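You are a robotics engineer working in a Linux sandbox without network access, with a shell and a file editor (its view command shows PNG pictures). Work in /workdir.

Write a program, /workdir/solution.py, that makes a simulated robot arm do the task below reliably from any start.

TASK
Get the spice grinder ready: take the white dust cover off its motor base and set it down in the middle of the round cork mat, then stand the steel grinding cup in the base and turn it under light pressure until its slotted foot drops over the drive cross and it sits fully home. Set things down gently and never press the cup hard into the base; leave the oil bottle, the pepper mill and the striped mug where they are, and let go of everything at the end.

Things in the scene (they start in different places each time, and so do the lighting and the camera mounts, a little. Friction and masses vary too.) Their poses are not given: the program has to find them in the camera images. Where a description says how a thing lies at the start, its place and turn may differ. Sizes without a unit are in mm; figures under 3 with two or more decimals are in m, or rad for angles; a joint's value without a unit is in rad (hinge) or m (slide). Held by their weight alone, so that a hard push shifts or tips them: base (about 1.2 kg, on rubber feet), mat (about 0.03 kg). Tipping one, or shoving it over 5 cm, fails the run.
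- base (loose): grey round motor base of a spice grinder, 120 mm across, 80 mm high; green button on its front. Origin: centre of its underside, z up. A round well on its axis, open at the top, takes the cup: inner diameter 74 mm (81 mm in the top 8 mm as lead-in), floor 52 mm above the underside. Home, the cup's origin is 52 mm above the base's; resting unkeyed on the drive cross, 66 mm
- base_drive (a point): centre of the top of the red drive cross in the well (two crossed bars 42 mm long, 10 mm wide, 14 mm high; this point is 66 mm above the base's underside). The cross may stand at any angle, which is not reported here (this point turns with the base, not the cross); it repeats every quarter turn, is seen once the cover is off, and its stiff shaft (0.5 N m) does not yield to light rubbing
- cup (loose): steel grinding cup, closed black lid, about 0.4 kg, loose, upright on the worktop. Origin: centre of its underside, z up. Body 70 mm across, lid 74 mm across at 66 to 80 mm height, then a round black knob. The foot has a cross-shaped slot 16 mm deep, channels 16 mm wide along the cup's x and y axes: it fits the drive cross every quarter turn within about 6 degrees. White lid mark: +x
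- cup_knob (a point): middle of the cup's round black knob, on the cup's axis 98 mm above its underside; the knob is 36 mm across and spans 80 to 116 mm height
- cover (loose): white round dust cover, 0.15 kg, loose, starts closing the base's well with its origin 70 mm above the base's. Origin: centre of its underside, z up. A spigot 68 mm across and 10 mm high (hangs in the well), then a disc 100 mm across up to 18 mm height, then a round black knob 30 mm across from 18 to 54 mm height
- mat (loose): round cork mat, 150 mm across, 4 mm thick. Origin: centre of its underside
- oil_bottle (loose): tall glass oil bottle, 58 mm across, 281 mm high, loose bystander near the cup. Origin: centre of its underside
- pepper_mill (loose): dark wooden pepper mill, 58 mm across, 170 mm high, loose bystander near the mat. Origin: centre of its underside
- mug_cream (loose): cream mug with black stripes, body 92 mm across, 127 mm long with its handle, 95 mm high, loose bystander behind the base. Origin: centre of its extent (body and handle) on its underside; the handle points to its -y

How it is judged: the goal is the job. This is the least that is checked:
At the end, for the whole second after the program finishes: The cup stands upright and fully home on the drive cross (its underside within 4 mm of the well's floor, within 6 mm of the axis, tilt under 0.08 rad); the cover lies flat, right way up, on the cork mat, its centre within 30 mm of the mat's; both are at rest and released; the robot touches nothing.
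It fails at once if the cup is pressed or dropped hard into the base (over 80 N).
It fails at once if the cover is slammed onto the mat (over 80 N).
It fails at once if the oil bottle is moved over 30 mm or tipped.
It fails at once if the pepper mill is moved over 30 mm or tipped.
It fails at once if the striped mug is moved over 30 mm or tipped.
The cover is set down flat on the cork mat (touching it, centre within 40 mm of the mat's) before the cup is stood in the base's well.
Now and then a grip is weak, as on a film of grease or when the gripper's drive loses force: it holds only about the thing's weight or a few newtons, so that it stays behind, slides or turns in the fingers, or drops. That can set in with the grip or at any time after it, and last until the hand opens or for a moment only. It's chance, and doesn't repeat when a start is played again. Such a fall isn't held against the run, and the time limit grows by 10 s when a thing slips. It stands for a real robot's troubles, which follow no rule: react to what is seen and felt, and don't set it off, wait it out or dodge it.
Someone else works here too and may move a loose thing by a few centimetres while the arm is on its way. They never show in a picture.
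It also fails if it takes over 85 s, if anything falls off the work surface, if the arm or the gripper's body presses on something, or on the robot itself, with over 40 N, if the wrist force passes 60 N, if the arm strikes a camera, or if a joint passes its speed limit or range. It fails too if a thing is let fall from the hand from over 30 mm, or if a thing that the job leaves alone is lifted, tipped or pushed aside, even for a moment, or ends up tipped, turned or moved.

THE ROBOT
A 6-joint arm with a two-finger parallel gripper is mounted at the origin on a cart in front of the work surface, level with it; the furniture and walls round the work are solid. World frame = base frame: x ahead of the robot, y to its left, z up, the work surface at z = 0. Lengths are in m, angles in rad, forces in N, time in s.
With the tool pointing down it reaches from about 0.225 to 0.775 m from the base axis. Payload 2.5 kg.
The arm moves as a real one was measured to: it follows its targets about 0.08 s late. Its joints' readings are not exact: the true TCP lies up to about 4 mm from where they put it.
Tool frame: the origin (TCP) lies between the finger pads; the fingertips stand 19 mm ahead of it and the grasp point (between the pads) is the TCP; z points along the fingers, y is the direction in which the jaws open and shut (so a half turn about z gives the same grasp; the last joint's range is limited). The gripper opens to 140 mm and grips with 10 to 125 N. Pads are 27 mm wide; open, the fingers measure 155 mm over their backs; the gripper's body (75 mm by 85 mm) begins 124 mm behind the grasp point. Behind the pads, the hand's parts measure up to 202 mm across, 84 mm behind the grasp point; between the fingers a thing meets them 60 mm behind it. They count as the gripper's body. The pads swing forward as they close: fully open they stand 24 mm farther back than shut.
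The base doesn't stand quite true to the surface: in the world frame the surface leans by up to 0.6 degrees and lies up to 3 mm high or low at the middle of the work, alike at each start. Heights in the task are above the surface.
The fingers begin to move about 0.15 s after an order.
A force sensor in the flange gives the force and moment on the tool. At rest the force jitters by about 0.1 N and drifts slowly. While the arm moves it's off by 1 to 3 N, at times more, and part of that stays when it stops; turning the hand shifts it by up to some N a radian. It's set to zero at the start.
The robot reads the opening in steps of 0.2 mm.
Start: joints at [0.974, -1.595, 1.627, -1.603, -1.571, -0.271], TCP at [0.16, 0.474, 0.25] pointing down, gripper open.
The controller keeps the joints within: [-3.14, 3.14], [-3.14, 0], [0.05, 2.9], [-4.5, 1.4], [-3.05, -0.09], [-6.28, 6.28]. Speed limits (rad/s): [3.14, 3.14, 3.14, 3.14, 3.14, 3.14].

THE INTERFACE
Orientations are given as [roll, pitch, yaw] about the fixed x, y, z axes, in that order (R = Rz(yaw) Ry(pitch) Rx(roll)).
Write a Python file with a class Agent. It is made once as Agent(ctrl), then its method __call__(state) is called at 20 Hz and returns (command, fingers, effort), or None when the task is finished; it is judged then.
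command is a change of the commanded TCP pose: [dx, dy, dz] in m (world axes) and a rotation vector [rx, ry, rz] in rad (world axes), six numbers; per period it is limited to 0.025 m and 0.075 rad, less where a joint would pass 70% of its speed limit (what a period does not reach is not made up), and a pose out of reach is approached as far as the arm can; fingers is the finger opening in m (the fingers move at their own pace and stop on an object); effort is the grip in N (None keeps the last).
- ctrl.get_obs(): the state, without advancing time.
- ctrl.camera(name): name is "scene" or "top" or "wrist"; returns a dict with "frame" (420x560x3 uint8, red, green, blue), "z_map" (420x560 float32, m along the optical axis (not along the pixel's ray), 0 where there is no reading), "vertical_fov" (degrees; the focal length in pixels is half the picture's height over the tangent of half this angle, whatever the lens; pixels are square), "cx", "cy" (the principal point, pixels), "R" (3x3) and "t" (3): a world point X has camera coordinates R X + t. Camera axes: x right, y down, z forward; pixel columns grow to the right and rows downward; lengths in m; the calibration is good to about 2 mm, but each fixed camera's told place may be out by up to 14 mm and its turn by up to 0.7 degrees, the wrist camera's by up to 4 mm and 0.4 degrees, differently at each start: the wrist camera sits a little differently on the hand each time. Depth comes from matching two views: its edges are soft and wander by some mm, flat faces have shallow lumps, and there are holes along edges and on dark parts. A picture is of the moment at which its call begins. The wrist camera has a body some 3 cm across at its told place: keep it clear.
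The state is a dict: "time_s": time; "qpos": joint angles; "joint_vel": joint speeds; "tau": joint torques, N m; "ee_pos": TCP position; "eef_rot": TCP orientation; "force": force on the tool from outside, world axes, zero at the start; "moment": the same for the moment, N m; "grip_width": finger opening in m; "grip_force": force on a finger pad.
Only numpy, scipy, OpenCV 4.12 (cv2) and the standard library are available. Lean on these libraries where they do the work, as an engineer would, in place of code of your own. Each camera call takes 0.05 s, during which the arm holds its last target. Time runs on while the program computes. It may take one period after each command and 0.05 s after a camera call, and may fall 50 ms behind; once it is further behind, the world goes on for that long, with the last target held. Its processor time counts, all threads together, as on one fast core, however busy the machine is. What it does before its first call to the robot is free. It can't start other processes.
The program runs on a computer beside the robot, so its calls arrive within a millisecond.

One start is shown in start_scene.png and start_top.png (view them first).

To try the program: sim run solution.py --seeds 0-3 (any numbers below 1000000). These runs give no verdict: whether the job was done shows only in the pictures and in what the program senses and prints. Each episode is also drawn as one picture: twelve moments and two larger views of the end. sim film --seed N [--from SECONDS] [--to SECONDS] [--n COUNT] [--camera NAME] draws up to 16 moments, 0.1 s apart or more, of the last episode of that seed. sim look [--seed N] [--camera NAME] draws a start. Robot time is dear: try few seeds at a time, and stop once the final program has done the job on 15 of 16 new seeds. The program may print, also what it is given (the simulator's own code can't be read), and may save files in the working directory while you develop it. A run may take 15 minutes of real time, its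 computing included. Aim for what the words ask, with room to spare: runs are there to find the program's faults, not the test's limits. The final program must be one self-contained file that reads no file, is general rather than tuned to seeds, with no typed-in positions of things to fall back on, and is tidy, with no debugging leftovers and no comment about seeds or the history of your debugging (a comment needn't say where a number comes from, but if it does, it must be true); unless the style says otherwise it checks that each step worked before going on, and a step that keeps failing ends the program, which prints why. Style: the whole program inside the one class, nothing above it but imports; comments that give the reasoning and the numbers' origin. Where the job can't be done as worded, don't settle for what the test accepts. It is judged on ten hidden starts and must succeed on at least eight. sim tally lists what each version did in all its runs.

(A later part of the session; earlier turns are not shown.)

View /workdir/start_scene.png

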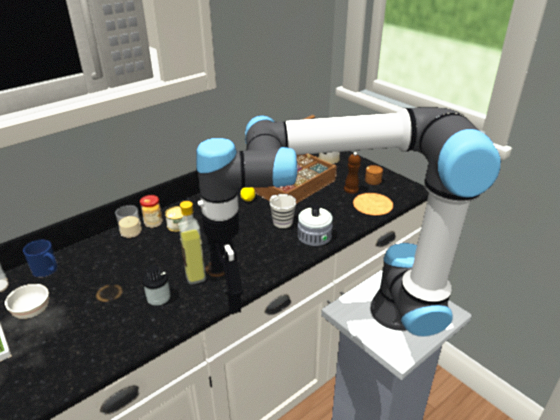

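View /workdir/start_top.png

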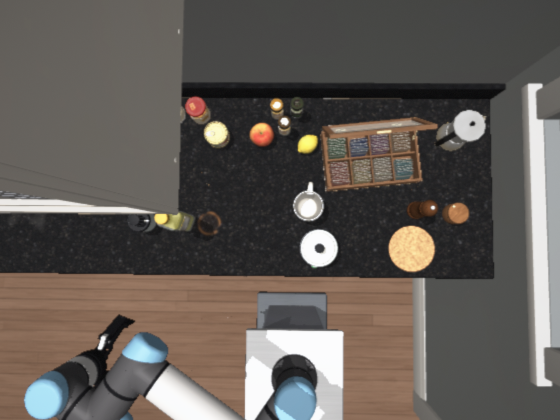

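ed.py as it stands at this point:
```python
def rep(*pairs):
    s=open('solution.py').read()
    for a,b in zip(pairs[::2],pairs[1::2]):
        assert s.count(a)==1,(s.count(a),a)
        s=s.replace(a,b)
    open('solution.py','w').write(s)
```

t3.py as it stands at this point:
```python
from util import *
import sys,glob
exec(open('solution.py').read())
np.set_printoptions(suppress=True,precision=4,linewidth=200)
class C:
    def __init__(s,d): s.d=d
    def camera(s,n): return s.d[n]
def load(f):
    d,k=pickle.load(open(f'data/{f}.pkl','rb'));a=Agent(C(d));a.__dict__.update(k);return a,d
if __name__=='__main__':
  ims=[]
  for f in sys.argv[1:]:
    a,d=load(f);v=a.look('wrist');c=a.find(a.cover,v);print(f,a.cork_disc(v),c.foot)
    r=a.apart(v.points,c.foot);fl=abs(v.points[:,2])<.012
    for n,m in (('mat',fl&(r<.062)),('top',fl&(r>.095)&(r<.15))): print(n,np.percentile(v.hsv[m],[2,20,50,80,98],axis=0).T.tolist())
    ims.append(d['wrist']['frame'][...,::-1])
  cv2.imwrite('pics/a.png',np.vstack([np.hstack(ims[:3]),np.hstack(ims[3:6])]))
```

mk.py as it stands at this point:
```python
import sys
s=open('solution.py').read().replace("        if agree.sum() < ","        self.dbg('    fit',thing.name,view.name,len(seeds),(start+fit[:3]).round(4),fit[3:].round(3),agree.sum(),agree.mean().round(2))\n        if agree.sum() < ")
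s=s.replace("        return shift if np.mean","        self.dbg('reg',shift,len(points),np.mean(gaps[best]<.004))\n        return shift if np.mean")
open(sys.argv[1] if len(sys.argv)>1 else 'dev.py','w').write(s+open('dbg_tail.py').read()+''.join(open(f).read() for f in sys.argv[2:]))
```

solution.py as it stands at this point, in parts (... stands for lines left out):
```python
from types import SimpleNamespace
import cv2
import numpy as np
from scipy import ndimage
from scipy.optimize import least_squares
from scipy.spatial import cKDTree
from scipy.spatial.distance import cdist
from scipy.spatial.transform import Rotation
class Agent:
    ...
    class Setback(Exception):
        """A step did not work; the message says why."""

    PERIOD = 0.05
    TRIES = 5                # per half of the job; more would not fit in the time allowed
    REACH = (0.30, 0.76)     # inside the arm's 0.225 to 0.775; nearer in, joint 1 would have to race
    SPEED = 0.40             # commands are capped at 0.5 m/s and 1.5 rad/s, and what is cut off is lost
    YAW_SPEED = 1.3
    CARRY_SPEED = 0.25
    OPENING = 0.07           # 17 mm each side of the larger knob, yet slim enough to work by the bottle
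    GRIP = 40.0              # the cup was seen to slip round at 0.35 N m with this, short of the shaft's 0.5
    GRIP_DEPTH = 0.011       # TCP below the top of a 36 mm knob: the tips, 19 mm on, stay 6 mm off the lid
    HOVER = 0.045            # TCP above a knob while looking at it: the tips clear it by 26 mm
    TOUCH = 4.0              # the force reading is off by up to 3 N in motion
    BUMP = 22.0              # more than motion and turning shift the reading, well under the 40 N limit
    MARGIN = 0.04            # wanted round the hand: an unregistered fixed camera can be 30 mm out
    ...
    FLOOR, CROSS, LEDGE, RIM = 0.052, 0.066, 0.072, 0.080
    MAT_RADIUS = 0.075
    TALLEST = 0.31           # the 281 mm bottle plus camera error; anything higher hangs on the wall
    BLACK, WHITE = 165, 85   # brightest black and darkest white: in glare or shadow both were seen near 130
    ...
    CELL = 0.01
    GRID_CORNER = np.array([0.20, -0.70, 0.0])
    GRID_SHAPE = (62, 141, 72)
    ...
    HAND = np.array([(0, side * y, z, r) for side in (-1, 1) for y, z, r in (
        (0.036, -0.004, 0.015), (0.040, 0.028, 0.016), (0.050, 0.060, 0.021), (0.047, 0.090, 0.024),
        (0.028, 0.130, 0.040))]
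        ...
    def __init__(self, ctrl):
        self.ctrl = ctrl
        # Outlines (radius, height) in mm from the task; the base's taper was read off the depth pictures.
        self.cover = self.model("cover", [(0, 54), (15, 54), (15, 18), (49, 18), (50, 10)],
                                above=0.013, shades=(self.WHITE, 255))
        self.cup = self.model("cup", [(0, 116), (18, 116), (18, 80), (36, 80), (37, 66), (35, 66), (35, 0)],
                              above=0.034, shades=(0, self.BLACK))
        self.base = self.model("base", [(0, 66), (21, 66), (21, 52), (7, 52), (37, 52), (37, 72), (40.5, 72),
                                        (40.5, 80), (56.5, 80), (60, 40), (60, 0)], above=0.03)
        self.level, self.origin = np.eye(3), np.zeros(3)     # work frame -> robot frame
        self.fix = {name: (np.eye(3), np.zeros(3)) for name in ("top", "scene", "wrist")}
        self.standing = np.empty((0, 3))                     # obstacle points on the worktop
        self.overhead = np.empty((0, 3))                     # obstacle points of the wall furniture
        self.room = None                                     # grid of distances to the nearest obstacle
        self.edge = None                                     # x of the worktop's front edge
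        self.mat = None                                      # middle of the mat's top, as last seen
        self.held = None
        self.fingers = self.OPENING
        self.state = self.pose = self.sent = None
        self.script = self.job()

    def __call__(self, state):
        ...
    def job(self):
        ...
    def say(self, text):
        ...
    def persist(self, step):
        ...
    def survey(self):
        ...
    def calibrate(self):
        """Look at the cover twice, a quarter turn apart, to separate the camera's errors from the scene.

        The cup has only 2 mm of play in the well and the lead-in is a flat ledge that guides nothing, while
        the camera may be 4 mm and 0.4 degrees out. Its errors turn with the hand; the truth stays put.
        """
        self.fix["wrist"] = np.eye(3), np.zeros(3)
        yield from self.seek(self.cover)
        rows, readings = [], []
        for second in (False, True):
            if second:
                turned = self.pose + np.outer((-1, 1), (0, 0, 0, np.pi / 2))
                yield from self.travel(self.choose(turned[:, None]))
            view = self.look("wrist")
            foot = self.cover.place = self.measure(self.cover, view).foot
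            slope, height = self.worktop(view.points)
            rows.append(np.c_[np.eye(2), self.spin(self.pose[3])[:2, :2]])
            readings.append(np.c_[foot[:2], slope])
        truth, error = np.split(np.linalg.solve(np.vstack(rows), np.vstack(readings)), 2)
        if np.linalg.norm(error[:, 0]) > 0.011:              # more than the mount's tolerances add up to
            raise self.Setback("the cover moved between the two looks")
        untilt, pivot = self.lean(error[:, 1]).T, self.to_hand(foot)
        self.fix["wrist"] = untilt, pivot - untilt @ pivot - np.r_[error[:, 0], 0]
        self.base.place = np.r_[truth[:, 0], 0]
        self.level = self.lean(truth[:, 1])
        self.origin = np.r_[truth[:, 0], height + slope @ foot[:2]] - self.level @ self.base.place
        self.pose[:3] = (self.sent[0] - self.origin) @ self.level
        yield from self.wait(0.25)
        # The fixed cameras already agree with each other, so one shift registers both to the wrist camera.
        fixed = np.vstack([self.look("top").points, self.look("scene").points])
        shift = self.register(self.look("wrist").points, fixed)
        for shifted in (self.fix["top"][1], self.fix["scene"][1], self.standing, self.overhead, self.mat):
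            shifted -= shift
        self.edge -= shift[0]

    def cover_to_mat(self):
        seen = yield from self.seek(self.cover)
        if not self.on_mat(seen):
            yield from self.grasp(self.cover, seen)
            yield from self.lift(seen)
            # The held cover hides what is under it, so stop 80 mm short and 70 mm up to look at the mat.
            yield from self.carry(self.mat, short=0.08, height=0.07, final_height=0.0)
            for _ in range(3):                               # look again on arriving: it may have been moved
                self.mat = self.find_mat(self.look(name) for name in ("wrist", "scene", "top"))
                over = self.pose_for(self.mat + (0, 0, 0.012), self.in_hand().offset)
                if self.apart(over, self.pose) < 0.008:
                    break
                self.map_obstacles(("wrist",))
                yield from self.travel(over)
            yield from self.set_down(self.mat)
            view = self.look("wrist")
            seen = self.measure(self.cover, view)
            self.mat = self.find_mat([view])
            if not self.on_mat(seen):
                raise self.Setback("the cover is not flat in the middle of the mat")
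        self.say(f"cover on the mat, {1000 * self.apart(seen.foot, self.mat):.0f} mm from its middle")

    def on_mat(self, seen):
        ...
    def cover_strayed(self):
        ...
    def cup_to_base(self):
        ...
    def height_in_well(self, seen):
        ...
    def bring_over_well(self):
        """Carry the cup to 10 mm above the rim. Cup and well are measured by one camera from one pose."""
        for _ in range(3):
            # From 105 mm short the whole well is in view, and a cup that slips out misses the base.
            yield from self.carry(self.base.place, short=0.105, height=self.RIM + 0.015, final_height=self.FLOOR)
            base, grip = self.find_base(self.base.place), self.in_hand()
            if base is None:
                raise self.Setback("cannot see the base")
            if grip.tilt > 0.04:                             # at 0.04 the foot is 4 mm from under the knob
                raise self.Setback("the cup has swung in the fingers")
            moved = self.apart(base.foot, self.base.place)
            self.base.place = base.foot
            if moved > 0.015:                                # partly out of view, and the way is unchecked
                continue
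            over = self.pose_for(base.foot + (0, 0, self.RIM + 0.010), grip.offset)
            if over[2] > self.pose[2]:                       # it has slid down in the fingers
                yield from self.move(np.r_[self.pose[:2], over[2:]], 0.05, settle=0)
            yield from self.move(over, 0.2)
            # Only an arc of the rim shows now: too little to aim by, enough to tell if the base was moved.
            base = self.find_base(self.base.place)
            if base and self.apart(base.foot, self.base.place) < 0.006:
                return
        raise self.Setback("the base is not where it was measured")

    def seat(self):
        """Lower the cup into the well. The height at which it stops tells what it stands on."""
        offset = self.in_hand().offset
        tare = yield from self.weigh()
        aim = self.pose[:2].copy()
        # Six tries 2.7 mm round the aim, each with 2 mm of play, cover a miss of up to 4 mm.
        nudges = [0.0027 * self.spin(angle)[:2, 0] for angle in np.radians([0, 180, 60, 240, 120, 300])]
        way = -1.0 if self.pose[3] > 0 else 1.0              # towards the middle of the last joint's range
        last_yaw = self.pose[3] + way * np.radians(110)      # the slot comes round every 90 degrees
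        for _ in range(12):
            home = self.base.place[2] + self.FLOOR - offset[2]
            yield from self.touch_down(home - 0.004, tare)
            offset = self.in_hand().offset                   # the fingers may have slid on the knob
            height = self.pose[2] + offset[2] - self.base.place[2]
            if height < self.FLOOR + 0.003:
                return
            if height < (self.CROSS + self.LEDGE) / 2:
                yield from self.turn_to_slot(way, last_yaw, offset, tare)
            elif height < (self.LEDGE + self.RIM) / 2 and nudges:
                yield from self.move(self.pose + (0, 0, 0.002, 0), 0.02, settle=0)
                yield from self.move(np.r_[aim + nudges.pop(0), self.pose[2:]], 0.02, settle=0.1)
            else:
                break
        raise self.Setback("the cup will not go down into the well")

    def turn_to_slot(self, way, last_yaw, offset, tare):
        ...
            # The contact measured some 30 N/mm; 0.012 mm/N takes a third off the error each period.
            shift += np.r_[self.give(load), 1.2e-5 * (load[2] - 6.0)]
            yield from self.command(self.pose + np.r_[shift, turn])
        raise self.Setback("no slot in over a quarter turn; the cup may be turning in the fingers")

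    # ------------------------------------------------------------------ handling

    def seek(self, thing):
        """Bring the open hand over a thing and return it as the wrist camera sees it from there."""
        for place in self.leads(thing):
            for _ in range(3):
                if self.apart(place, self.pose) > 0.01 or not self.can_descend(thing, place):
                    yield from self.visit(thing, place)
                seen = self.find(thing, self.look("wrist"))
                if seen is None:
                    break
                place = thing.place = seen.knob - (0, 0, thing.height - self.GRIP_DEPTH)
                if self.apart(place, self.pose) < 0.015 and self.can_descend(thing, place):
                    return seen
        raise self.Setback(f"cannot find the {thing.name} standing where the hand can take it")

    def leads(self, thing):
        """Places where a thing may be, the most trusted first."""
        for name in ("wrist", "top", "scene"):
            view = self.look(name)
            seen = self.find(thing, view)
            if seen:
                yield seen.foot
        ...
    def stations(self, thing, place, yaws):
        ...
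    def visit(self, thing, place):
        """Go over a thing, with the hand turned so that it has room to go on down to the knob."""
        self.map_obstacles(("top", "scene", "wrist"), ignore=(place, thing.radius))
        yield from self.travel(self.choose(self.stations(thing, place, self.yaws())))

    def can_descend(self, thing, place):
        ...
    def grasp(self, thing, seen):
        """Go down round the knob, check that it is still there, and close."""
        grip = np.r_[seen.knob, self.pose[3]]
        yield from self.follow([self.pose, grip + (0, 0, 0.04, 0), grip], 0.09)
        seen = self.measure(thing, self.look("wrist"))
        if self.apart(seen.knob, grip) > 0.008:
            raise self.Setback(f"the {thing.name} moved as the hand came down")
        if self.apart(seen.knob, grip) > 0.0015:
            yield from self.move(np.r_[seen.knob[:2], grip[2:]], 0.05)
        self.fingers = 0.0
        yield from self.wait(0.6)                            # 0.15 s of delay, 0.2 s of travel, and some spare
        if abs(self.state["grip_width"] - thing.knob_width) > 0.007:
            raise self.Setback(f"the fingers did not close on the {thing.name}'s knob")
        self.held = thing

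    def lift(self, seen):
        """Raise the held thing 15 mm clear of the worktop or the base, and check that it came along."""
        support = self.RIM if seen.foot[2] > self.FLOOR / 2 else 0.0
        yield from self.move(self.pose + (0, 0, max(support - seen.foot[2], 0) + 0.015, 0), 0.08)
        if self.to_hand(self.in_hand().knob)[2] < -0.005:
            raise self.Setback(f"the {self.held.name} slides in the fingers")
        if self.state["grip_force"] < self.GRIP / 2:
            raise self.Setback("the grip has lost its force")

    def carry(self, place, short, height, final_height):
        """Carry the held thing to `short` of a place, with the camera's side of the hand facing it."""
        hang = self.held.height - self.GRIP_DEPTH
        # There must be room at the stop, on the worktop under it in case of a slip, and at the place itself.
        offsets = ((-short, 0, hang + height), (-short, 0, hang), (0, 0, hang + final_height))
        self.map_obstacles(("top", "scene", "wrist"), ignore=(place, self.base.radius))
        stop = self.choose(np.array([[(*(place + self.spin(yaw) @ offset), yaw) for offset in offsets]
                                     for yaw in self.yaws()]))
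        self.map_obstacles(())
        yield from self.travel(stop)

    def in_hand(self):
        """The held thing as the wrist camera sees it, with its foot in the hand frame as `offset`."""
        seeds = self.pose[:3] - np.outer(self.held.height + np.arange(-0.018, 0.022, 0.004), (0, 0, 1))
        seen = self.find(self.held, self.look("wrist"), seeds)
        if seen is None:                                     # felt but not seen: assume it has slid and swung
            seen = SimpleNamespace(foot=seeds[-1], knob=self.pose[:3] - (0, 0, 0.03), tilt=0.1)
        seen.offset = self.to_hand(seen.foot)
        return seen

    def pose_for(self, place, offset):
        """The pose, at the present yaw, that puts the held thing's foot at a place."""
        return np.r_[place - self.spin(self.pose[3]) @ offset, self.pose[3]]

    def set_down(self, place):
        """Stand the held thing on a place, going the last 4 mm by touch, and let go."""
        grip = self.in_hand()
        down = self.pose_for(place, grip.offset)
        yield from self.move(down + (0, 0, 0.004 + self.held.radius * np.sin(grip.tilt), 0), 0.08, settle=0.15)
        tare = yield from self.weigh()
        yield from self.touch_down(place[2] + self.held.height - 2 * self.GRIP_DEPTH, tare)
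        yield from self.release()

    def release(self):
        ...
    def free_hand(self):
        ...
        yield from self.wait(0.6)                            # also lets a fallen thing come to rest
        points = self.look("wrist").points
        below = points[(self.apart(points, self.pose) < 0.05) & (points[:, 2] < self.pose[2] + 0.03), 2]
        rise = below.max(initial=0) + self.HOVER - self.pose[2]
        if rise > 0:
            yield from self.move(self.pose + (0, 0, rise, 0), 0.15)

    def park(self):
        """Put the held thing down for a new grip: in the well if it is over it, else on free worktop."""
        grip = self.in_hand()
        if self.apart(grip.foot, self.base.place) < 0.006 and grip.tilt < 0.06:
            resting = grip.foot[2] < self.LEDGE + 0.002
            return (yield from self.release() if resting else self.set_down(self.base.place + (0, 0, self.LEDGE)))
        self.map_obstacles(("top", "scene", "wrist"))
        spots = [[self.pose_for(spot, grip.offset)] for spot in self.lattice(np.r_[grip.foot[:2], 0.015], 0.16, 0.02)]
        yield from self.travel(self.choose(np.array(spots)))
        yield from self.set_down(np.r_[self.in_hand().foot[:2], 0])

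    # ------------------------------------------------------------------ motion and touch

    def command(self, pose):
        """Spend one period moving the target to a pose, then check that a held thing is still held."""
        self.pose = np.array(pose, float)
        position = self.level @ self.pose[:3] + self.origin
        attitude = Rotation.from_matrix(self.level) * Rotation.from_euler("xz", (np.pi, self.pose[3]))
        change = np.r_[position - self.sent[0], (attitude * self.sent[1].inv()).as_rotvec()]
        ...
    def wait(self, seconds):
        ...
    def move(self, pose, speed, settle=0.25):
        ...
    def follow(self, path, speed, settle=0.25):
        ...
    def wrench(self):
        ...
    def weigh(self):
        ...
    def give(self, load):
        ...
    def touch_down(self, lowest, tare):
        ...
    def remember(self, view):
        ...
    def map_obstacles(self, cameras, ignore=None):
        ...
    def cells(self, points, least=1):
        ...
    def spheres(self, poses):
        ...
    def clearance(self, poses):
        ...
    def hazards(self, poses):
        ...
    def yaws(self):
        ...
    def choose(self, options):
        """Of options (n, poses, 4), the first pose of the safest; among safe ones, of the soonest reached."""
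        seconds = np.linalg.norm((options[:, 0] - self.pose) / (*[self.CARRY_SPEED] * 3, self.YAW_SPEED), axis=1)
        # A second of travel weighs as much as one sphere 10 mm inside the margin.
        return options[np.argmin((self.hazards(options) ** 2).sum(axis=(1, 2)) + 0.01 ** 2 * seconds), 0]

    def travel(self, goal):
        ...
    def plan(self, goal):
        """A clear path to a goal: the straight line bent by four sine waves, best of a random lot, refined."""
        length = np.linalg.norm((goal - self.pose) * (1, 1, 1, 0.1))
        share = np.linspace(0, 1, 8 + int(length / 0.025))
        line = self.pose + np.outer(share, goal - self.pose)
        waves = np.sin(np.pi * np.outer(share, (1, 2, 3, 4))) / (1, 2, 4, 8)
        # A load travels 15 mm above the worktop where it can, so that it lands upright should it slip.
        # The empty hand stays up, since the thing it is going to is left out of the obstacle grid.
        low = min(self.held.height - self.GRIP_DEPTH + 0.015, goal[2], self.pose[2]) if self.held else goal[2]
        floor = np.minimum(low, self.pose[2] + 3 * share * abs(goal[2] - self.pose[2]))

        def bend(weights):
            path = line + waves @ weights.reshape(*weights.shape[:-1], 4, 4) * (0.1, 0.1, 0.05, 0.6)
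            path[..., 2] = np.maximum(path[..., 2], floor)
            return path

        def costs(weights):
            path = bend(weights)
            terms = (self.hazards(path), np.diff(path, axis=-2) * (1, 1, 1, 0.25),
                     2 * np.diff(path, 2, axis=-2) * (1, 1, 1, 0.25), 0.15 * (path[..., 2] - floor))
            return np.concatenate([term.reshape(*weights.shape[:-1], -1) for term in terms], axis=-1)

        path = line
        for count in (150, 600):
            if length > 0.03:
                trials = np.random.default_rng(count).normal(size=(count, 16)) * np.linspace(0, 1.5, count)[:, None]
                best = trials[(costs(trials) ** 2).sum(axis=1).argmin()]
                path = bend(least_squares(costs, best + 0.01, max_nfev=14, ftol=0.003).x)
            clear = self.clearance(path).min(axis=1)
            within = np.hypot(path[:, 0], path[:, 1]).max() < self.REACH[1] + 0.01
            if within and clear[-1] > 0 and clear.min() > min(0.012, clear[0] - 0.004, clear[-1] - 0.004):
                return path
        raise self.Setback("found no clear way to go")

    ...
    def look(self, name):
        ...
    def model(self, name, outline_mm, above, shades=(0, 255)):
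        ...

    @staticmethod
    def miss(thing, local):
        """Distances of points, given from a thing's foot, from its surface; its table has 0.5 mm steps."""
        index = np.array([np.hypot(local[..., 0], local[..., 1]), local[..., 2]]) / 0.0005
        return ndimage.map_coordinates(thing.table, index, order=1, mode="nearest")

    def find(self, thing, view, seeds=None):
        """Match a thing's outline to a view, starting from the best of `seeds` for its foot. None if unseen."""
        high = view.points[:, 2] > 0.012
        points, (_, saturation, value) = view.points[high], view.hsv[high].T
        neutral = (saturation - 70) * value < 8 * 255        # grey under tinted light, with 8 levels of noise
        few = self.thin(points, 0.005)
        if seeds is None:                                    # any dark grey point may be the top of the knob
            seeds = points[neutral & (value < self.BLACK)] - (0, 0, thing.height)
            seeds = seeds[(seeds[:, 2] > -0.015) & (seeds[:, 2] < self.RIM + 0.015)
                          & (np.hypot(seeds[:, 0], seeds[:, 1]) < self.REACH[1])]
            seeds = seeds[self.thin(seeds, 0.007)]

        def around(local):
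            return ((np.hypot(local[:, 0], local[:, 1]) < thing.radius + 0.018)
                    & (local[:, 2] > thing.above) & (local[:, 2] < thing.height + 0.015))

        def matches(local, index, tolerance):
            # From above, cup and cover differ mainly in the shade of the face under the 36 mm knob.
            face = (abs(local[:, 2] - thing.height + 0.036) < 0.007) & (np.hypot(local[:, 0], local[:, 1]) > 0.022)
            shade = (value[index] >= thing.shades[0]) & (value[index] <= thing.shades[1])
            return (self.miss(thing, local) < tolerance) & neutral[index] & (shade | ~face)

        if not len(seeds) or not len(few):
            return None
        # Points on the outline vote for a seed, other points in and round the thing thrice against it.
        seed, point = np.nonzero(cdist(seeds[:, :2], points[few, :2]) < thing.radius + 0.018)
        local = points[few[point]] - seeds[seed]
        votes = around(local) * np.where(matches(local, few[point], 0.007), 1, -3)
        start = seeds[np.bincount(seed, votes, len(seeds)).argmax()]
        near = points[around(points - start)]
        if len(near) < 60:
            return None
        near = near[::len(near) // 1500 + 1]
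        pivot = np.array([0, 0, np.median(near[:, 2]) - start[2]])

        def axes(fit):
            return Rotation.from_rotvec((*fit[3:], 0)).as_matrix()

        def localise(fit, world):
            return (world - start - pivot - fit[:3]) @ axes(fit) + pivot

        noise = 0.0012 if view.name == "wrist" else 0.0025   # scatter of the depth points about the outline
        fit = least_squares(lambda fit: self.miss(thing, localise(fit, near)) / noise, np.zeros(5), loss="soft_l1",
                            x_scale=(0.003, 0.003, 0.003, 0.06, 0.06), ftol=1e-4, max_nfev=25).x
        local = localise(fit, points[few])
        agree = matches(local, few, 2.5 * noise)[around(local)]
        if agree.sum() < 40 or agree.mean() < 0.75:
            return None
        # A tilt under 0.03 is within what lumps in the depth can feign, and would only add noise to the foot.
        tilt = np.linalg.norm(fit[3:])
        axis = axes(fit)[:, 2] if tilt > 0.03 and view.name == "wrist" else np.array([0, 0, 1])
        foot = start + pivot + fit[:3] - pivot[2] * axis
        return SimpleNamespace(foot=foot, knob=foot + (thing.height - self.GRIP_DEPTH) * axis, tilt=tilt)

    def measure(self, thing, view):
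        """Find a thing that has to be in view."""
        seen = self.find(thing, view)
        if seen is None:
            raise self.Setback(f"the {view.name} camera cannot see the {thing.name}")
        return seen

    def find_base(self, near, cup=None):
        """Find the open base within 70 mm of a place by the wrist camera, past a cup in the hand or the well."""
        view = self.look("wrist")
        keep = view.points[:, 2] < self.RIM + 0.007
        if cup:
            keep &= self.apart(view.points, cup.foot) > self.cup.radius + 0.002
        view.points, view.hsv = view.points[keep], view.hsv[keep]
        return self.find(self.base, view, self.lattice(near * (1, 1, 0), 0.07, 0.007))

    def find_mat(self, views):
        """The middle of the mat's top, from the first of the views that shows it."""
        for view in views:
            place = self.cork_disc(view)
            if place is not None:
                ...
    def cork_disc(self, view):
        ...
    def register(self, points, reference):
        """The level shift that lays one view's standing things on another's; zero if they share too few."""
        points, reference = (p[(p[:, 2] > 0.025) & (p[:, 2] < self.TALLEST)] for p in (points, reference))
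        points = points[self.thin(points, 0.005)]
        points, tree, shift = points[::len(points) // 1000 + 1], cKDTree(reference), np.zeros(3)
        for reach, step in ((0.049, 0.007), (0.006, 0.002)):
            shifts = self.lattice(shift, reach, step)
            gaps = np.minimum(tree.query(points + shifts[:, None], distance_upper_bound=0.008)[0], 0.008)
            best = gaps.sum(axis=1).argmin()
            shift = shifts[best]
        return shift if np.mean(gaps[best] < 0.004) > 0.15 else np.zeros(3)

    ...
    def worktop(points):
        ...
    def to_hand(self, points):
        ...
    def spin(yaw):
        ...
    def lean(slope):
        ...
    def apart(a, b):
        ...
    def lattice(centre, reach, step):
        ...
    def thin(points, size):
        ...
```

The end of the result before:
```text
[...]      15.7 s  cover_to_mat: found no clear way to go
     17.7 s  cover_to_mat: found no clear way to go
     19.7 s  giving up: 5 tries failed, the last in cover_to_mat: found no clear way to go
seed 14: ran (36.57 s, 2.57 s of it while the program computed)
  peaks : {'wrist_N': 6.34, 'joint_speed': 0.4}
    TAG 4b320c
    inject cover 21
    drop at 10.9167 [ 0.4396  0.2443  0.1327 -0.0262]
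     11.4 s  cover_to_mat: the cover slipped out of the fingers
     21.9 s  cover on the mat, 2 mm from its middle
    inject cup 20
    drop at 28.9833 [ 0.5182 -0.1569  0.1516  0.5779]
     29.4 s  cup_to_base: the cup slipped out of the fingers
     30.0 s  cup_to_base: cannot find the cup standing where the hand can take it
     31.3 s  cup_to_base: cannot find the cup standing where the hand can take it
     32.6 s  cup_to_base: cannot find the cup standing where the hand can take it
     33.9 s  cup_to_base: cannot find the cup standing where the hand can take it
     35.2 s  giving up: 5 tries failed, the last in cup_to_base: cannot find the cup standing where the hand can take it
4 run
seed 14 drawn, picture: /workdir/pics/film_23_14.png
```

```bash
cd /workdir; python3 -c "
import cv2,numpy as np
cv2.imwrite('pics/a.png',np.vstack([cv2.imread(f'pics/film_23_{s}.png')[675:] for s in (11,12,13,14)]))"; for t in $(grep TAG out.txt | awk '{print $2}'); do echo == $t; grep -A12 "slipped" data/$t.txt | tail -14; done
```

View /workdir/pics/a.png

```text
== 380749
32.58 plan [ 0.4313 -0.4623  0.12    0.1935] [ 0.4417 -0.0003  0.2     0.8916] clear 0.016 zmax 0.2
33.77 SAY cup_to_base: the cup slipped out of the fingers
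34.37     fit cup wrist 43 [ 0.4581 -0.3464  0.0956] [ 0.842 -0.697] 37 0.35
34.37     fit cup scene 699 [ 0.2272 -0.6496  0.0368] [ 0.344 -0.012] 191 0.48
34.37     fit cup wrist 46 [ 0.4503 -0.3537  0.0884] [ 0.886 -0.866] 44 0.41
34.37 SAY cup_to_base: cannot find the cup standing where the hand can take it
35.59     fit cup wrist 43 [ 0.4555 -0.3495  0.0931] [ 0.854 -0.707] 41 0.41
35.59     fit cup wrist 45 [ 0.4496 -0.3537  0.0881] [ 0.87  -0.885] 42 0.39
35.59 SAY cup_to_base: cannot find the cup standing where the hand can take it
36.78     fit cup wrist 45 [ 0.4447 -0.3188  0.0953] [-0.563 -0.691] 51 0.46
36.78     fit cup scene 698 [ 0.2269 -0.6851  0.0159] [-0.328  0.015] 206 0.51
36.78     fit cup wrist 45 [ 0.4705 -0.3363  0.0943] [-0.103 -0.012] 40 0.37
36.78 SAY cup_to_base: cannot find the cup standing where the hand can take it
38.05 SAY giving up: 5 tries failed, the last in cup_to_base: cannot find the cup standing where the hand can take it
== f679ae
10.21 SAY cover_to_mat: the cover slipped out of the fingers
10.81     fit cover wrist 505 [0.6191 0.1439 0.005 ] [-0.359 -0.057] 64 0.29
10.81     fit cover scene 1469 [0.5916 0.229  0.0418] [ 0.27  -0.592] 64 0.79
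10.81 plan [0.4378 0.2507 0.1615 0.408 ] [ 0.5916  0.229   0.1408 -0.9883] clear 0.053 zmax 0.161
13.97     fit cover wrist 842 [0.436  0.3042 0.0132] [-0.522 -0.004] 56 0.76
13.97 plan [ 0.5916  0.229   0.1408 -0.9883] [ 0.4361  0.2993  0.1136 -0.9883] clear 0.024 zmax 0.141
15.43 SAY cover_to_mat: cannot find the cover standing where the hand can take it
16.73     fit cover wrist 166 [0.5344 0.2185 0.0183] [-0.169  0.263] 20 0.21
16.73     fit cover scene 1615 [0.577  0.2173 0.0363] [ 0.013 -0.043] 79 0.77
16.73 plan [ 0.4361  0.2993  0.1215 -0.9883] [ 0.577   0.2173  0.1353 -0.6392] clear 0.025 zmax 0.135
19.25 plan [ 0.577   0.2173  0.1353 -0.6392] [ 0.4361  0.2993  0.1136 -0.6392] clear 0.02 zmax 0.138
20.73     fit cover wrist 349 [0.5973 0.3614 0.0168] [-0.163  0.119] 0 0.0
20.73 SAY cover_to_mat: cannot find the cover standing where the hand can take it
== 375b52
10.07 SAY cover_to_mat: the cover slipped out of the fingers
10.68     fit cover top 1487 [0.5396 0.1603 0.0818] [0.362 0.021] 366 0.87
10.68 plan [ 0.5231  0.2322  0.166  -0.1484] [ 0.5396  0.1603  0.1808 -0.1484] clear 0.037 zmax 0.181
12.16     fit cover wrist 192 [0.5364 0.1164 0.0171] [ 0.411 -0.411] 36 0.08
12.16 SAY cover_to_mat: found no clear way to go
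13.92     fit cover wrist 214 [0.6864 0.1428 0.0184] [ 0.286 -0.422] 31 0.37
13.92 SAY cover_to_mat: found no clear way to go
15.70 SAY cover_to_mat: found no clear way to go
17.73     fit cover wrist 203 [0.5278 0.1258 0.0177] [-0.075 -0.534] 43 0.11
17.73 SAY cover_to_mat: found no clear way to go
19.66 SAY giving up: 5 tries failed, the last in cover_to_mat: found no clear way to go
== 4b320c
--
29.38 SAY cup_to_base: the cup slipped out of the fingers
29.98     fit cup wrist 86 [ 0.415  -0.1449  0.0444] [-0.242  0.229] 77 0.19
29.98     fit cup top 362 [0.5996 0.2653 0.0456] [ 0.711 -0.425] 14 0.16
29.98     fit cup scene 775 [ 0.2248 -0.6488  0.0337] [0.373 0.012] 216 0.51
29.98     fit cup wrist 85 [ 0.4152 -0.1455  0.0237] [-0.222  0.256] 63 0.16
29.98 SAY cup_to_base: cannot find the cup standing where the hand can take it
31.27     fit cup wrist 89 [ 0.4149 -0.1453  0.0427] [-0.239  0.231] 84 0.2
31.27     fit cup top 354 [0.5952 0.2702 0.0449] [ 0.015 -0.681] 12 0.13
31.27     fit cup scene 773 [ 0.2275 -0.6825  0.0073] [-0.432 -0.042] 199 0.48
31.27     fit cup wrist 88 [ 0.4152 -0.1455  0.0378] [-0.217  0.265] 74 0.18
31.27 SAY cup_to_base: cannot find the cup standing where the hand can take it
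32.60     fit cup wrist 84 [ 0.4151 -0.1461  0.0245] [-0.208  0.276] 67 0.16
32.60     fit cup top 364 [0.6091 0.2696 0.0451] [0.032 0.815] 16 0.18
```

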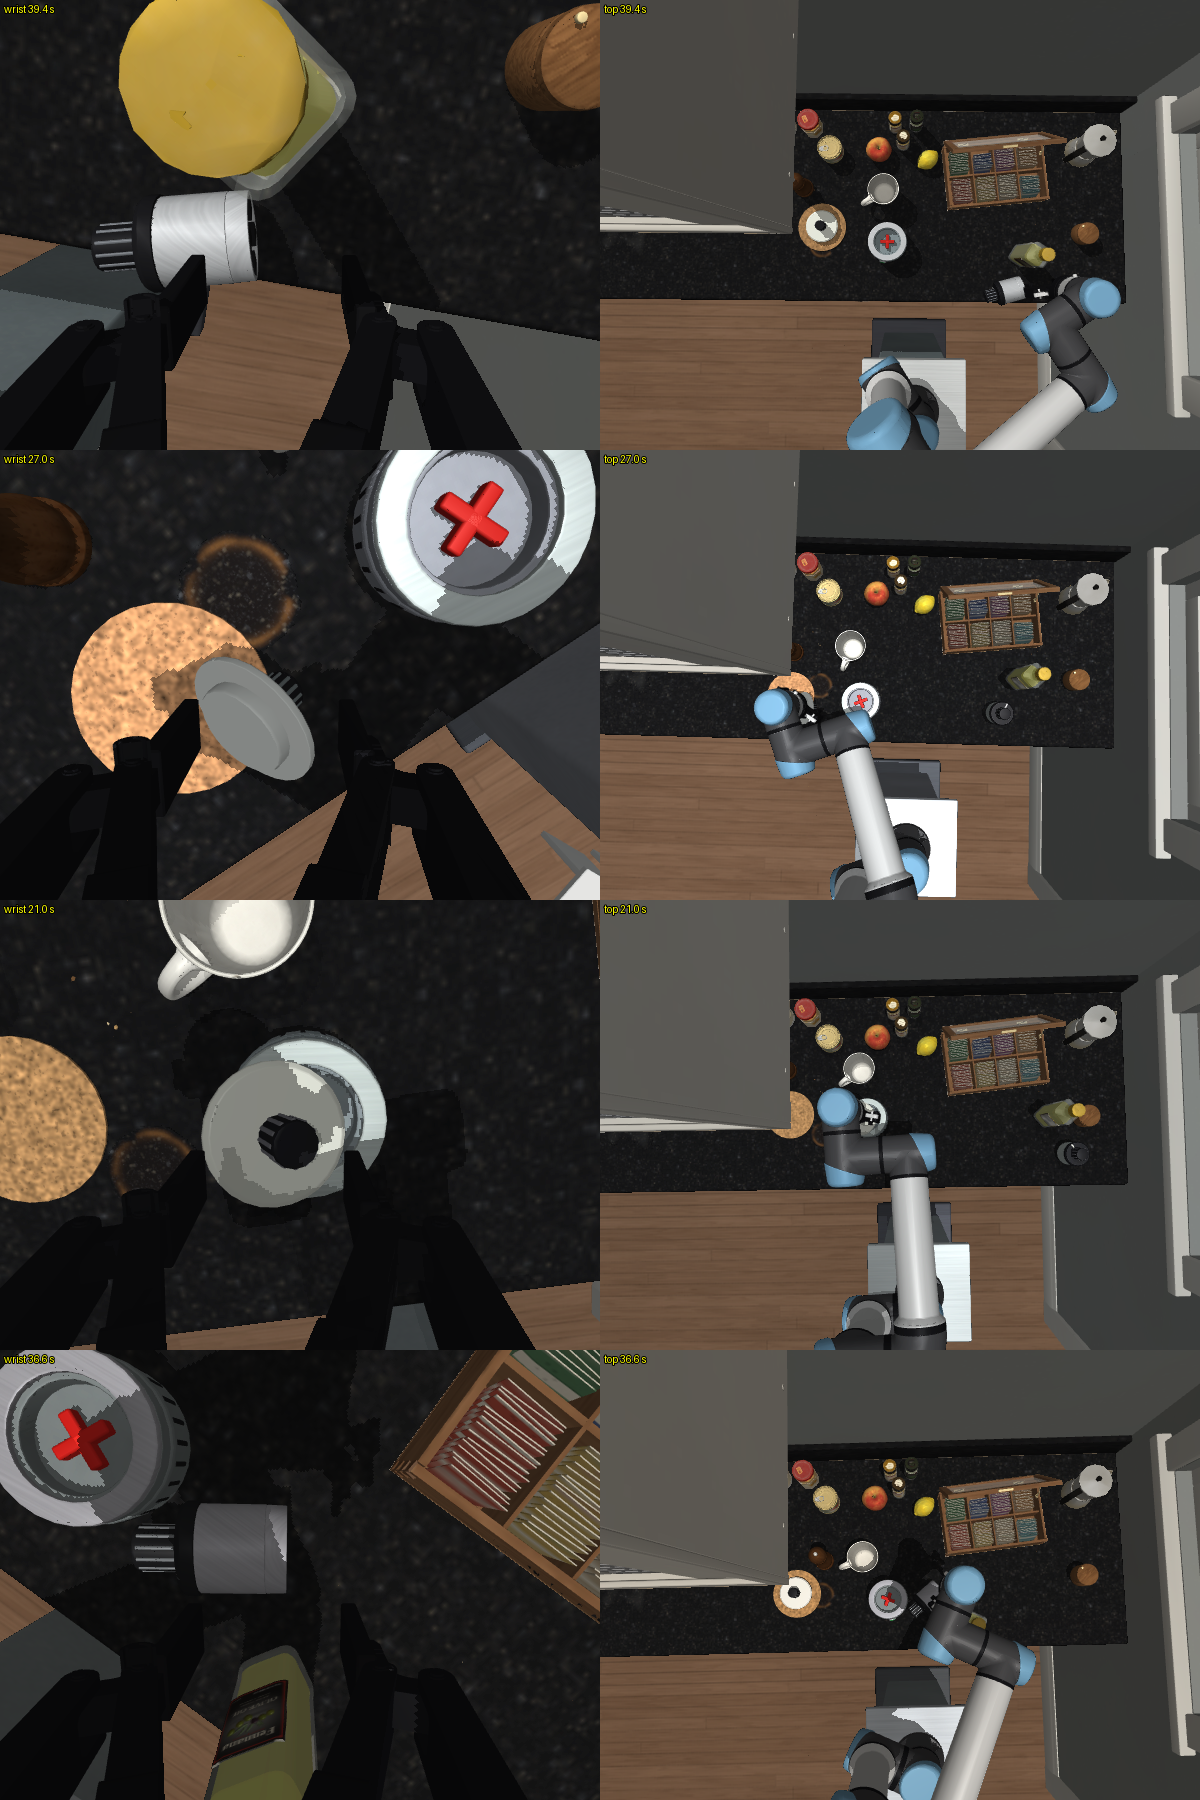

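```bash
cd /workdir; python3 -c "
import numpy as np,glob
np.set_printoptions(suppress=True,precision=1,linewidth=220)
for t,a,b in (('2e5bb8',7.9,9.3),('2e5bb8',14.8,16),('380749',26.4,27.7)):
  L=np.load(f'data/{t}.npy');m=(L[:,0]>a)&(L[:,0]<b);print(t,L[m,7],L[m,12],L[m,11]*1e3,sep='\n')
for f in glob.glob('data/*.npy'):
  L=np.load(f)
  if len(L)<300: continue
  h=(abs(L[:,11]-.034)<.002)&(L[:,12]>3);v=np.r_[0,np.linalg.norm(np.diff(L[:,1:3],axis=0),axis=1)]>.001
  I=np.flatnonzero(h&v)
  hh=(L[:,11]>.02)&(L[:,11]<.037);st=np.flatnonzero(np.diff((hh&(L[:,12]>1)).astype(int))>0)
  w=[i for i in range(2,len(L)-2) if hh[i-2:i+3].all() and L[i,12]<28]
  w=[round(L[i,0]-L[st[st<=i][-1],0],2) for i in w if i-1 not in w]
  if len(I): print(f,max(L[i-1:i+1,7].min()-np.median(L[i-10:i-2,7]) for i in I).round(2),np.array(w))
"
```

```text
2e5bb8
[ 0.6  0.8  2.5  3.   3.   3.1  2.7 -0.5  0.4 -0.8 -0.8 -1.2 -0.8 -0.8 -0.7 -0.8 -1.4 -0.4 -0.9 -1.2 -1.  -0.8 -0.6 -1.  -1.  -1.3 -0.7 -1. ]
[ 0.   0.  39.1 39.2 39.2 39.2 39.4 16.8  9.1  8.3  8.1  8.   7.8  7.5  7.   6.5  5.9  5.4  7.6  7.9  7.9  7.9  7.9  7.9  7.9  7.9  7.9  7.9]
[47.6 35.2 27.8 27.8 27.8 27.8 27.8 29.  29.4 29.4 29.4 29.4 29.4 29.4 29.4 29.4 29.4 29.4 29.2 29.  29.  28.8 28.8 28.8 28.8 28.8 28.8 28.8]
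2e5bb8
[ 0.2  2.2  3.1  2.9  3.   2.8  2.9  2.6  0.8 -1.6 -1.4 -1.3 -2.2 -1.9 -1.4 -0.6 -2.1 -1.3 -1.3 -0.9 -1.5 -1.  -1.5 -1.4]
[ 0.  39.1 39.2 39.2 39.2 39.2 39.2 39.2 39.  39.1 39.1 39.1 39.2 18.4 11.2 10.  44.3 44.3 44.3 44.3 44.3 44.3 44.3 44.3]
[35.2 27.8 27.8 27.8 27.8 27.8 27.8 27.8 27.8 27.8 27.8 27.8 27.8 29.  29.2 29.2 27.4 27.4 27.4 27.4 27.4 27.4 27.4 27.4]
380749
[ 0.9 11.4  2.9  3.6  3.4  3.5  3.4  3.3  2.7  0.4 -3.3 -3.6 -3.6 -3.3 -2.7 -2.8 -2.6 -2.1 -2.5 -2.8 -2.8 -2.7 -2.7 -2.5]
[ 0.   9.5 39.7 39.8 39.8 39.8 39.8 39.8 39.8 39.6 39.3 39.3 39.3 39.3 39.3 39.3 39.3 39.3 39.3 39.3 39.3 39.3 39.3 39.3]
[47.6 35.2 34.  34.  34.  34.  34.  34.  34.  34.  34.  34.  33.8 33.8 33.6 33.3 33.3 33.1 33.1 33.1 33.1 33.1 33.1 33.1]
data/c00867.npy 1.11 []
data/e75069.npy 2.5 [0.3]
data/bbd479.npy 0.74 []
data/811d46.npy 1.63 []
data/3a8432.npy 1.18 []
data/2e5bb8.npy 1.16 [0.3 0.7]
data/550ede.npy 1.17 []
data/e23433.npy 1.88 []
data/4b320c.npy 0.72 []
data/7a810c.npy 3.77 []
data/f732eb.npy 1.21 []
data/380749.npy -0.16 []
data/cf0169.npy 1.21 []
```

```bash
cd /workdir; python3 - <<'E'
from ed import rep
s=open('solution.py').read()
def between(a,b): i=s.index(a); return s[i:s.index(b,i)]
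rep("    CARRY_SPEED = 0.25\n",
'''    CARRY_SPEED = 0.16       # a cup dropped at 0.25 m/s was seen to topple
    CARRY_HEIGHT = 0.036     # a knob leaves the fingers after sliding 30 mm: undragged, with 6 mm to fall
''',
between("            # The held cover hides","            for _ in range(3):  "),
'''            # The held cover hides what is under it, so stop 70 mm short to look at the mat.
            yield from self.carry(self.mat, [(-0.07, 0, self.CARRY_HEIGHT)], final_height=0.0)
''',
between("            # From 105 mm short","            moved = self.apart"),
'''            # Stay low until 55 mm from the base's side, which leaves room for its having been moved, then
            # rise. From 105 mm short the whole well is in view, and a cup that slips out misses the base.
            up = self.RIM + 0.015
            approach = [(-0.15, 0, self.CARRY_HEIGHT), (-0.145, 0, self.RIM), (-0.13, 0, up), (-0.105, 0, up)]
            yield from self.carry(self.base.place, approach, final_height=self.FLOOR)
            base, grip = self.find_base(self.base.place), self.firm_grip()
            if base is None:
                raise self.Setback("cannot see the base")
''',
between("            over = self.pose_for(base.foot","            # Only an arc"),
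'''            yield from self.move(self.pose_for(base.foot + (0, 0, self.RIM + 0.010), grip.offset), self.CARRY_SPEED)
''',
between("    def seek(self","    def leads"),
'''    def seek(self, thing):
        """Bring the open hand over a thing and return it as the wrist camera sees it from there."""
        for place in self.leads(thing):
            try:
                for _ in range(3):
                    if self.apart(place, self.pose) > 0.01 or not self.can_descend(thing, place):
                        yield from self.visit(thing, place)
                    seen = self.measure(thing, self.look("wrist"))
                    place = thing.place = seen.knob - (0, 0, thing.height - self.GRIP_DEPTH)
                    if self.apart(place, self.pose) < 0.015 and self.can_descend(thing, place):
                        return seen
            except self.Setback as why:
                self.say(f"{why}; trying the next lead")
        raise self.Setback(f"cannot find the {thing.name} standing where the hand can take it")

''',
'''        grip = np.r_[seen.knob, self.pose[3]]
        yield from self.follow([self.pose, grip + (0, 0, 0.04, 0), grip], 0.09)
''','''        # A thing left askew by a slip is gripped higher, to keep the fingertips off its raised side.
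        self.grip_rise = min(0.03 * seen.tilt, 0.012)
        grip = np.r_[seen.knob + (0, 0, self.grip_rise), self.pose[3]]
        yield from self.follow([self.pose, np.r_[seen.knob + (0, 0, 0.04), grip[3]], grip], 0.09)
''',
"        self.held = None\n        self.fingers","        self.held = None\n        self.grip_rise = 0.0                                 # how far above the usual point it was gripped\n        self.fingers",
between("    def lift(self","    def in_hand"),
'''    def lift(self, seen):
        """Raise the held thing clear of the worktop or the base, and check that it came along."""
        support = self.RIM if seen.foot[2] > self.FLOOR / 2 else 0.0
        yield from self.move(self.pose + (0, 0, max(support - seen.foot[2], 0) + self.CARRY_HEIGHT, 0), 0.08)
        self.firm_grip()

    def carry(self, place, approach, final_height):
        """Carry the held thing towards a place, with the camera's side of the hand facing it.

        `approach` lists the last points for its foot, from the place and along the hand's axes. The yaw is
        chosen for room at each of them, on the worktop below in case of a slip, and at the place itself.
        """
        hang = self.held.height - self.GRIP_DEPTH + self.grip_rise
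        offsets = np.array([*approach, (approach[-1][0], 0, 0), (0, 0, final_height)]) + (0, 0, hang)
        self.map_obstacles(("top", "scene", "wrist"), ignore=(place, self.base.radius))
        poses = self.choose(np.array([[(*(place + self.spin(yaw) @ offset), yaw) for offset in offsets]
                                      for yaw in self.yaws()]))
        self.map_obstacles(())
        self.firm_grip()
        yield from self.travel(poses[0])
        if len(approach) > 1:
            self.firm_grip()
            yield from self.follow(poses[:len(approach)], self.CARRY_SPEED)

    def firm_grip(self):
        """Like in_hand, but a setback unless the thing still hangs as it was gripped."""
        grip = self.in_hand()
        if self.to_hand(grip.knob)[2] + self.grip_rise < -0.005:
            raise self.Setback(f"the {self.held.name} slides in the fingers")
        if self.ctrl.get_obs()["grip_force"] < self.GRIP / 2:
            raise self.Setback("the grip has lost its force")
        if self.held is self.cup and grip.tilt > 0.04:       # at 0.04 the foot is 4 mm from under the knob
            raise self.Setback("the cup hangs askew in the fingers")
        return grip

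''',
"self.travel(self.choose(turned[:, None]))","self.travel(self.choose(turned[:, None])[0])",
"self.travel(self.choose(self.stations(thing, place, self.yaws())))","self.travel(self.choose(self.stations(thing, place, self.yaws()))[0])",
"Of options (n, poses, 4), the first pose of the safest; among safe ones, of the soonest reached.","The safest of options (n, poses, 4); among safe ones, the one whose first pose is soonest reached.",
"0.01 ** 2 * seconds), 0]","0.01 ** 2 * seconds)]",
between("        down = self.pose_for(place, grip.offset)","        tare = yield from self.weigh()\n        yield from self.touch_down(place"),
'''        near = self.pose_for(place + (0, 0, 0.004 + self.held.radius * np.sin(grip.tilt)), grip.offset)
        near[2] = min(near[2], self.pose[2])
        yield from self.move(near, 0.1, settle=0.15)
''',
between("    def park(self","    # ------------------------------------------------------------------ motion"),
'''    def park(self):
        """Put the held thing down for a new grip: in the well if it is over it, else on free worktop."""
        grip = self.in_hand()
        if self.apart(grip.foot, self.base.place) < 0.006 and grip.tilt < 0.04:
            resting = grip.foot[2] < self.LEDGE + 0.002
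            return (yield from self.release() if resting else self.set_down(self.base.place + (0, 0, self.LEDGE)))
        spots = np.array([self.pose_for(spot, grip.offset) for spot in self.lattice(grip.foot * (1, 1, 0), 0.16, 0.02)])
        self.map_obstacles(())
        if self.clearance(spots[len(spots) // 2]).min() < 0.002:     # no room straight below
            yield from self.travel(self.choose(spots[:, None])[0] + (0, 0, self.CARRY_HEIGHT, 0))
            grip = self.in_hand()
        yield from self.set_down(grip.foot * (1, 1, 0))

''',
between("        # A load travels 15 mm","        floor = np.minimum"),
'''        # No path dips under its goal: the thing that the hand is going to is left out of the obstacle grid.
''',
"floor = np.minimum(low, ","floor = np.minimum(goal[2], ",
"0.15 * (path[..., 2] - floor))","(0.4 if self.held else 0.1) * (path[..., 2] - floor))",
'''        def costs(weights):
''','''        def costs(weights):
            """Hazards, length, bending, and height, which counts for more with a load that might fall."""
''',
between("    def find(self","    def measure("),
'''    def find(self, thing, view, seeds=None):
        """Match a thing's outline to a view, starting from the best of `seeds` for its foot. None if unseen."""
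        high = view.points[:, 2] > 0.012
        points, hsv = view.points[high], view.hsv[high]
        few = self.thin(points, 0.005)
        if seeds is None:                                    # any black point may be the top of the knob
            seeds = points[self.is_grey(hsv) & (hsv[:, 2] < self.BLACK)] - (0, 0, thing.height)
            seeds = seeds[(seeds[:, 2] > -0.015) & (seeds[:, 2] < self.RIM + 0.015) & (seeds[:, 0] > self.edge)
                          & (np.hypot(seeds[:, 0], seeds[:, 1]) < self.REACH[1])]
            seeds = seeds[self.thin(seeds, 0.007)]
        if not len(seeds) or not len(few):
            return None
        seed, point = np.nonzero(cdist(seeds[:, :2], points[few, :2]) < thing.radius + 0.018)
        local = points[few[point]] - seeds[seed]
        close = self.around(thing, local)
        seed, local, colours = seed[close], local[close], hsv[few[point[close]]]
        noise = 0.0012 if view.name == "wrist" else 0.0025   # scatter of the depth points about the outline
        for tolerance in (0.007, 0.016):                     # the wider one lets a leaning thing win the vote
            # Points on the outline vote for a seed, other points in and round the thing thrice against it.
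            votes = np.where(self.matches(thing, local, colours, tolerance), 1, -3)
            start = seeds[np.bincount(seed, votes, len(seeds)).argmax()]
            near = points[self.around(thing, points - start)]
            if len(near) < 100:
                continue
            foot, axes, pivot = self.fit(thing, near[::len(near) // 1500 + 1], start, noise)
            fitted = (points[few] - foot) @ axes
            agree = self.matches(thing, fitted, hsv[few], 2.5 * noise)[self.around(thing, fitted)]
            # The real things gave some 200 points or more, about 90 % or more of them agreeing.
            if agree.sum() > 110 and agree.mean() > 0.75:
                tilt, axis = np.arccos(axes[2, 2]), axes[:, 2]
                if tilt < 25 * noise:                        # lumps in the depth can feign this much
                    foot, axis = foot + pivot * (axis - (0, 0, 1)), np.array([0, 0, 1])
                return SimpleNamespace(foot=foot, knob=foot + (thing.height - self.GRIP_DEPTH) * axis, tilt=tilt)
        return None

    @staticmethod
    def around(thing, local):
        """Which points, given from a thing's foot, are in it or in the shell round it that should be empty."""
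        return ((np.hypot(local[:, 0], local[:, 1]) < thing.radius + 0.018)
                & (local[:, 2] > thing.above) & (local[:, 2] < thing.height + 0.015))

    def matches(self, thing, local, hsv, tolerance):
        """Which points, given from a thing's foot, lie on its surface and have its colour."""
        # From above, cup and cover differ mainly in the shade of the face round the 36 mm high knob.
        face = (abs(local[:, 2] - thing.height + 0.036) < 0.007) & (np.hypot(local[:, 0], local[:, 1]) > 0.022)
        shade = (hsv[:, 2] >= thing.shades[0]) & (hsv[:, 2] <= thing.shades[1])
        return (self.miss(thing, local) < tolerance) & self.is_grey(hsv) & (shade | ~face)

    @staticmethod
    def is_grey(hsv):
        """Black, grey or white under tinted light, allowing 8 levels of noise."""
        return (hsv[:, 1] - 70) * hsv[:, 2] < 8 * 255

    def fit(self, thing, points, start, noise):
        """Fit a thing to points, tilting it about their middle height. Returns foot, axes and that height."""
        pivot = np.array([0, 0, np.median(points[:, 2]) - start[2]])

        def placed(change):
            axes = Rotation.from_rotvec((*change[3:], 0)).as_matrix()
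            return start + change[:3] + pivot - axes @ pivot, axes

        def misses(change):
            foot, axes = placed(change)
            return self.miss(thing, (points - foot) @ axes) / noise

        best = least_squares(misses, np.zeros(5), loss="soft_l1", x_scale=(0.003, 0.003, 0.003, 0.06, 0.06),
                             ftol=1e-4, max_nfev=25)
        return *placed(best.x), pivot[2]

''')
E
cat > mk.py <<'E'
import sys
s=open('solution.py').read().replace("            if agree.sum() > ","            self.dbg('    fit',thing.name,view.name,tolerance,len(seeds),foot.round(4),axes[:2,2].round(3),agree.sum(),len(agree))\n            if agree.sum() > ")
s=s.replace("        return shift if np.mean","        self.dbg('reg',shift,len(points),np.mean(gaps[best]<.004))\n        return shift if np.mean")
open(sys.argv[1],'w').write(s+open('dbg_tail.py').read()+''.join(open(f).read() for f in sys.argv[2:]))
E
python3 -c "
from t3 import *
for f,k in (('375b52_1','cover'),('375b52_2','cover'),('375b52_4','cover'),('f679ae_2','cover'),('f679ae_3','cover'),('4b320c_4','cup'),('cf0169_1','cup'),('550ede_2','cup')):
  a,d=load(f)
  for n in ('wrist','top','scene'): print(f,n,a.find(getattr(a,k),a.look(n)))
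"
```

```text
375b52_1 wrist namespace(foot=array([0.5435, 0.1445, 0.0943]), knob=array([0.5435, 0.1445, 0.1373]), tilt=np.float64(0.004716973880167281))
375b52_1 top None
375b52_1 scene namespace(foot=array([0.5436, 0.1394, 0.0942]), knob=array([0.5436, 0.1394, 0.1372]), tilt=np.float64(0.03885335442546217))
375b52_2 wrist namespace(foot=array([0.54  , 0.1676, 0.08  ]), knob=array([0.542 , 0.1526, 0.1202]), tilt=np.float64(0.3587475585783305))
375b52_2 top None
375b52_2 scene None
375b52_4 wrist namespace(foot=array([0.54  , 0.1674, 0.08  ]), knob=array([0.5421, 0.1526, 0.1203]), tilt=np.float64(0.3570905657970267))
375b52_4 top None
375b52_4 scene None
f679ae_2 wrist None
f679ae_2 top None
f679ae_2 scene None
f679ae_3 wrist None
f679ae_3 top None
f679ae_3 scene None
4b320c_4 wrist None
4b320c_4 top None
4b320c_4 scene None
cf0169_1 wrist None
cf0169_1 top None
cf0169_1 scene namespace(foot=array([0.5279, 0.4095, 0.0053]), knob=array([0.5279, 0.4095, 0.1103]), tilt=np.float64(0.01870969294365641))
550ede_2 wrist namespace(foot=array([ 0.4505, -0.0545,  0.0525]), knob=array([ 0.4505, -0.0545,  0.1575]), tilt=np.float64(0.002002579416244929))
550ede_2 top namespace(foot=array([ 0.4165, -0.3394,  0.014 ]), knob=array([ 0.4165, -0.3394,  0.119 ]), tilt=np.float64(0.029899041800410787))
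550ede_2 scene None
```

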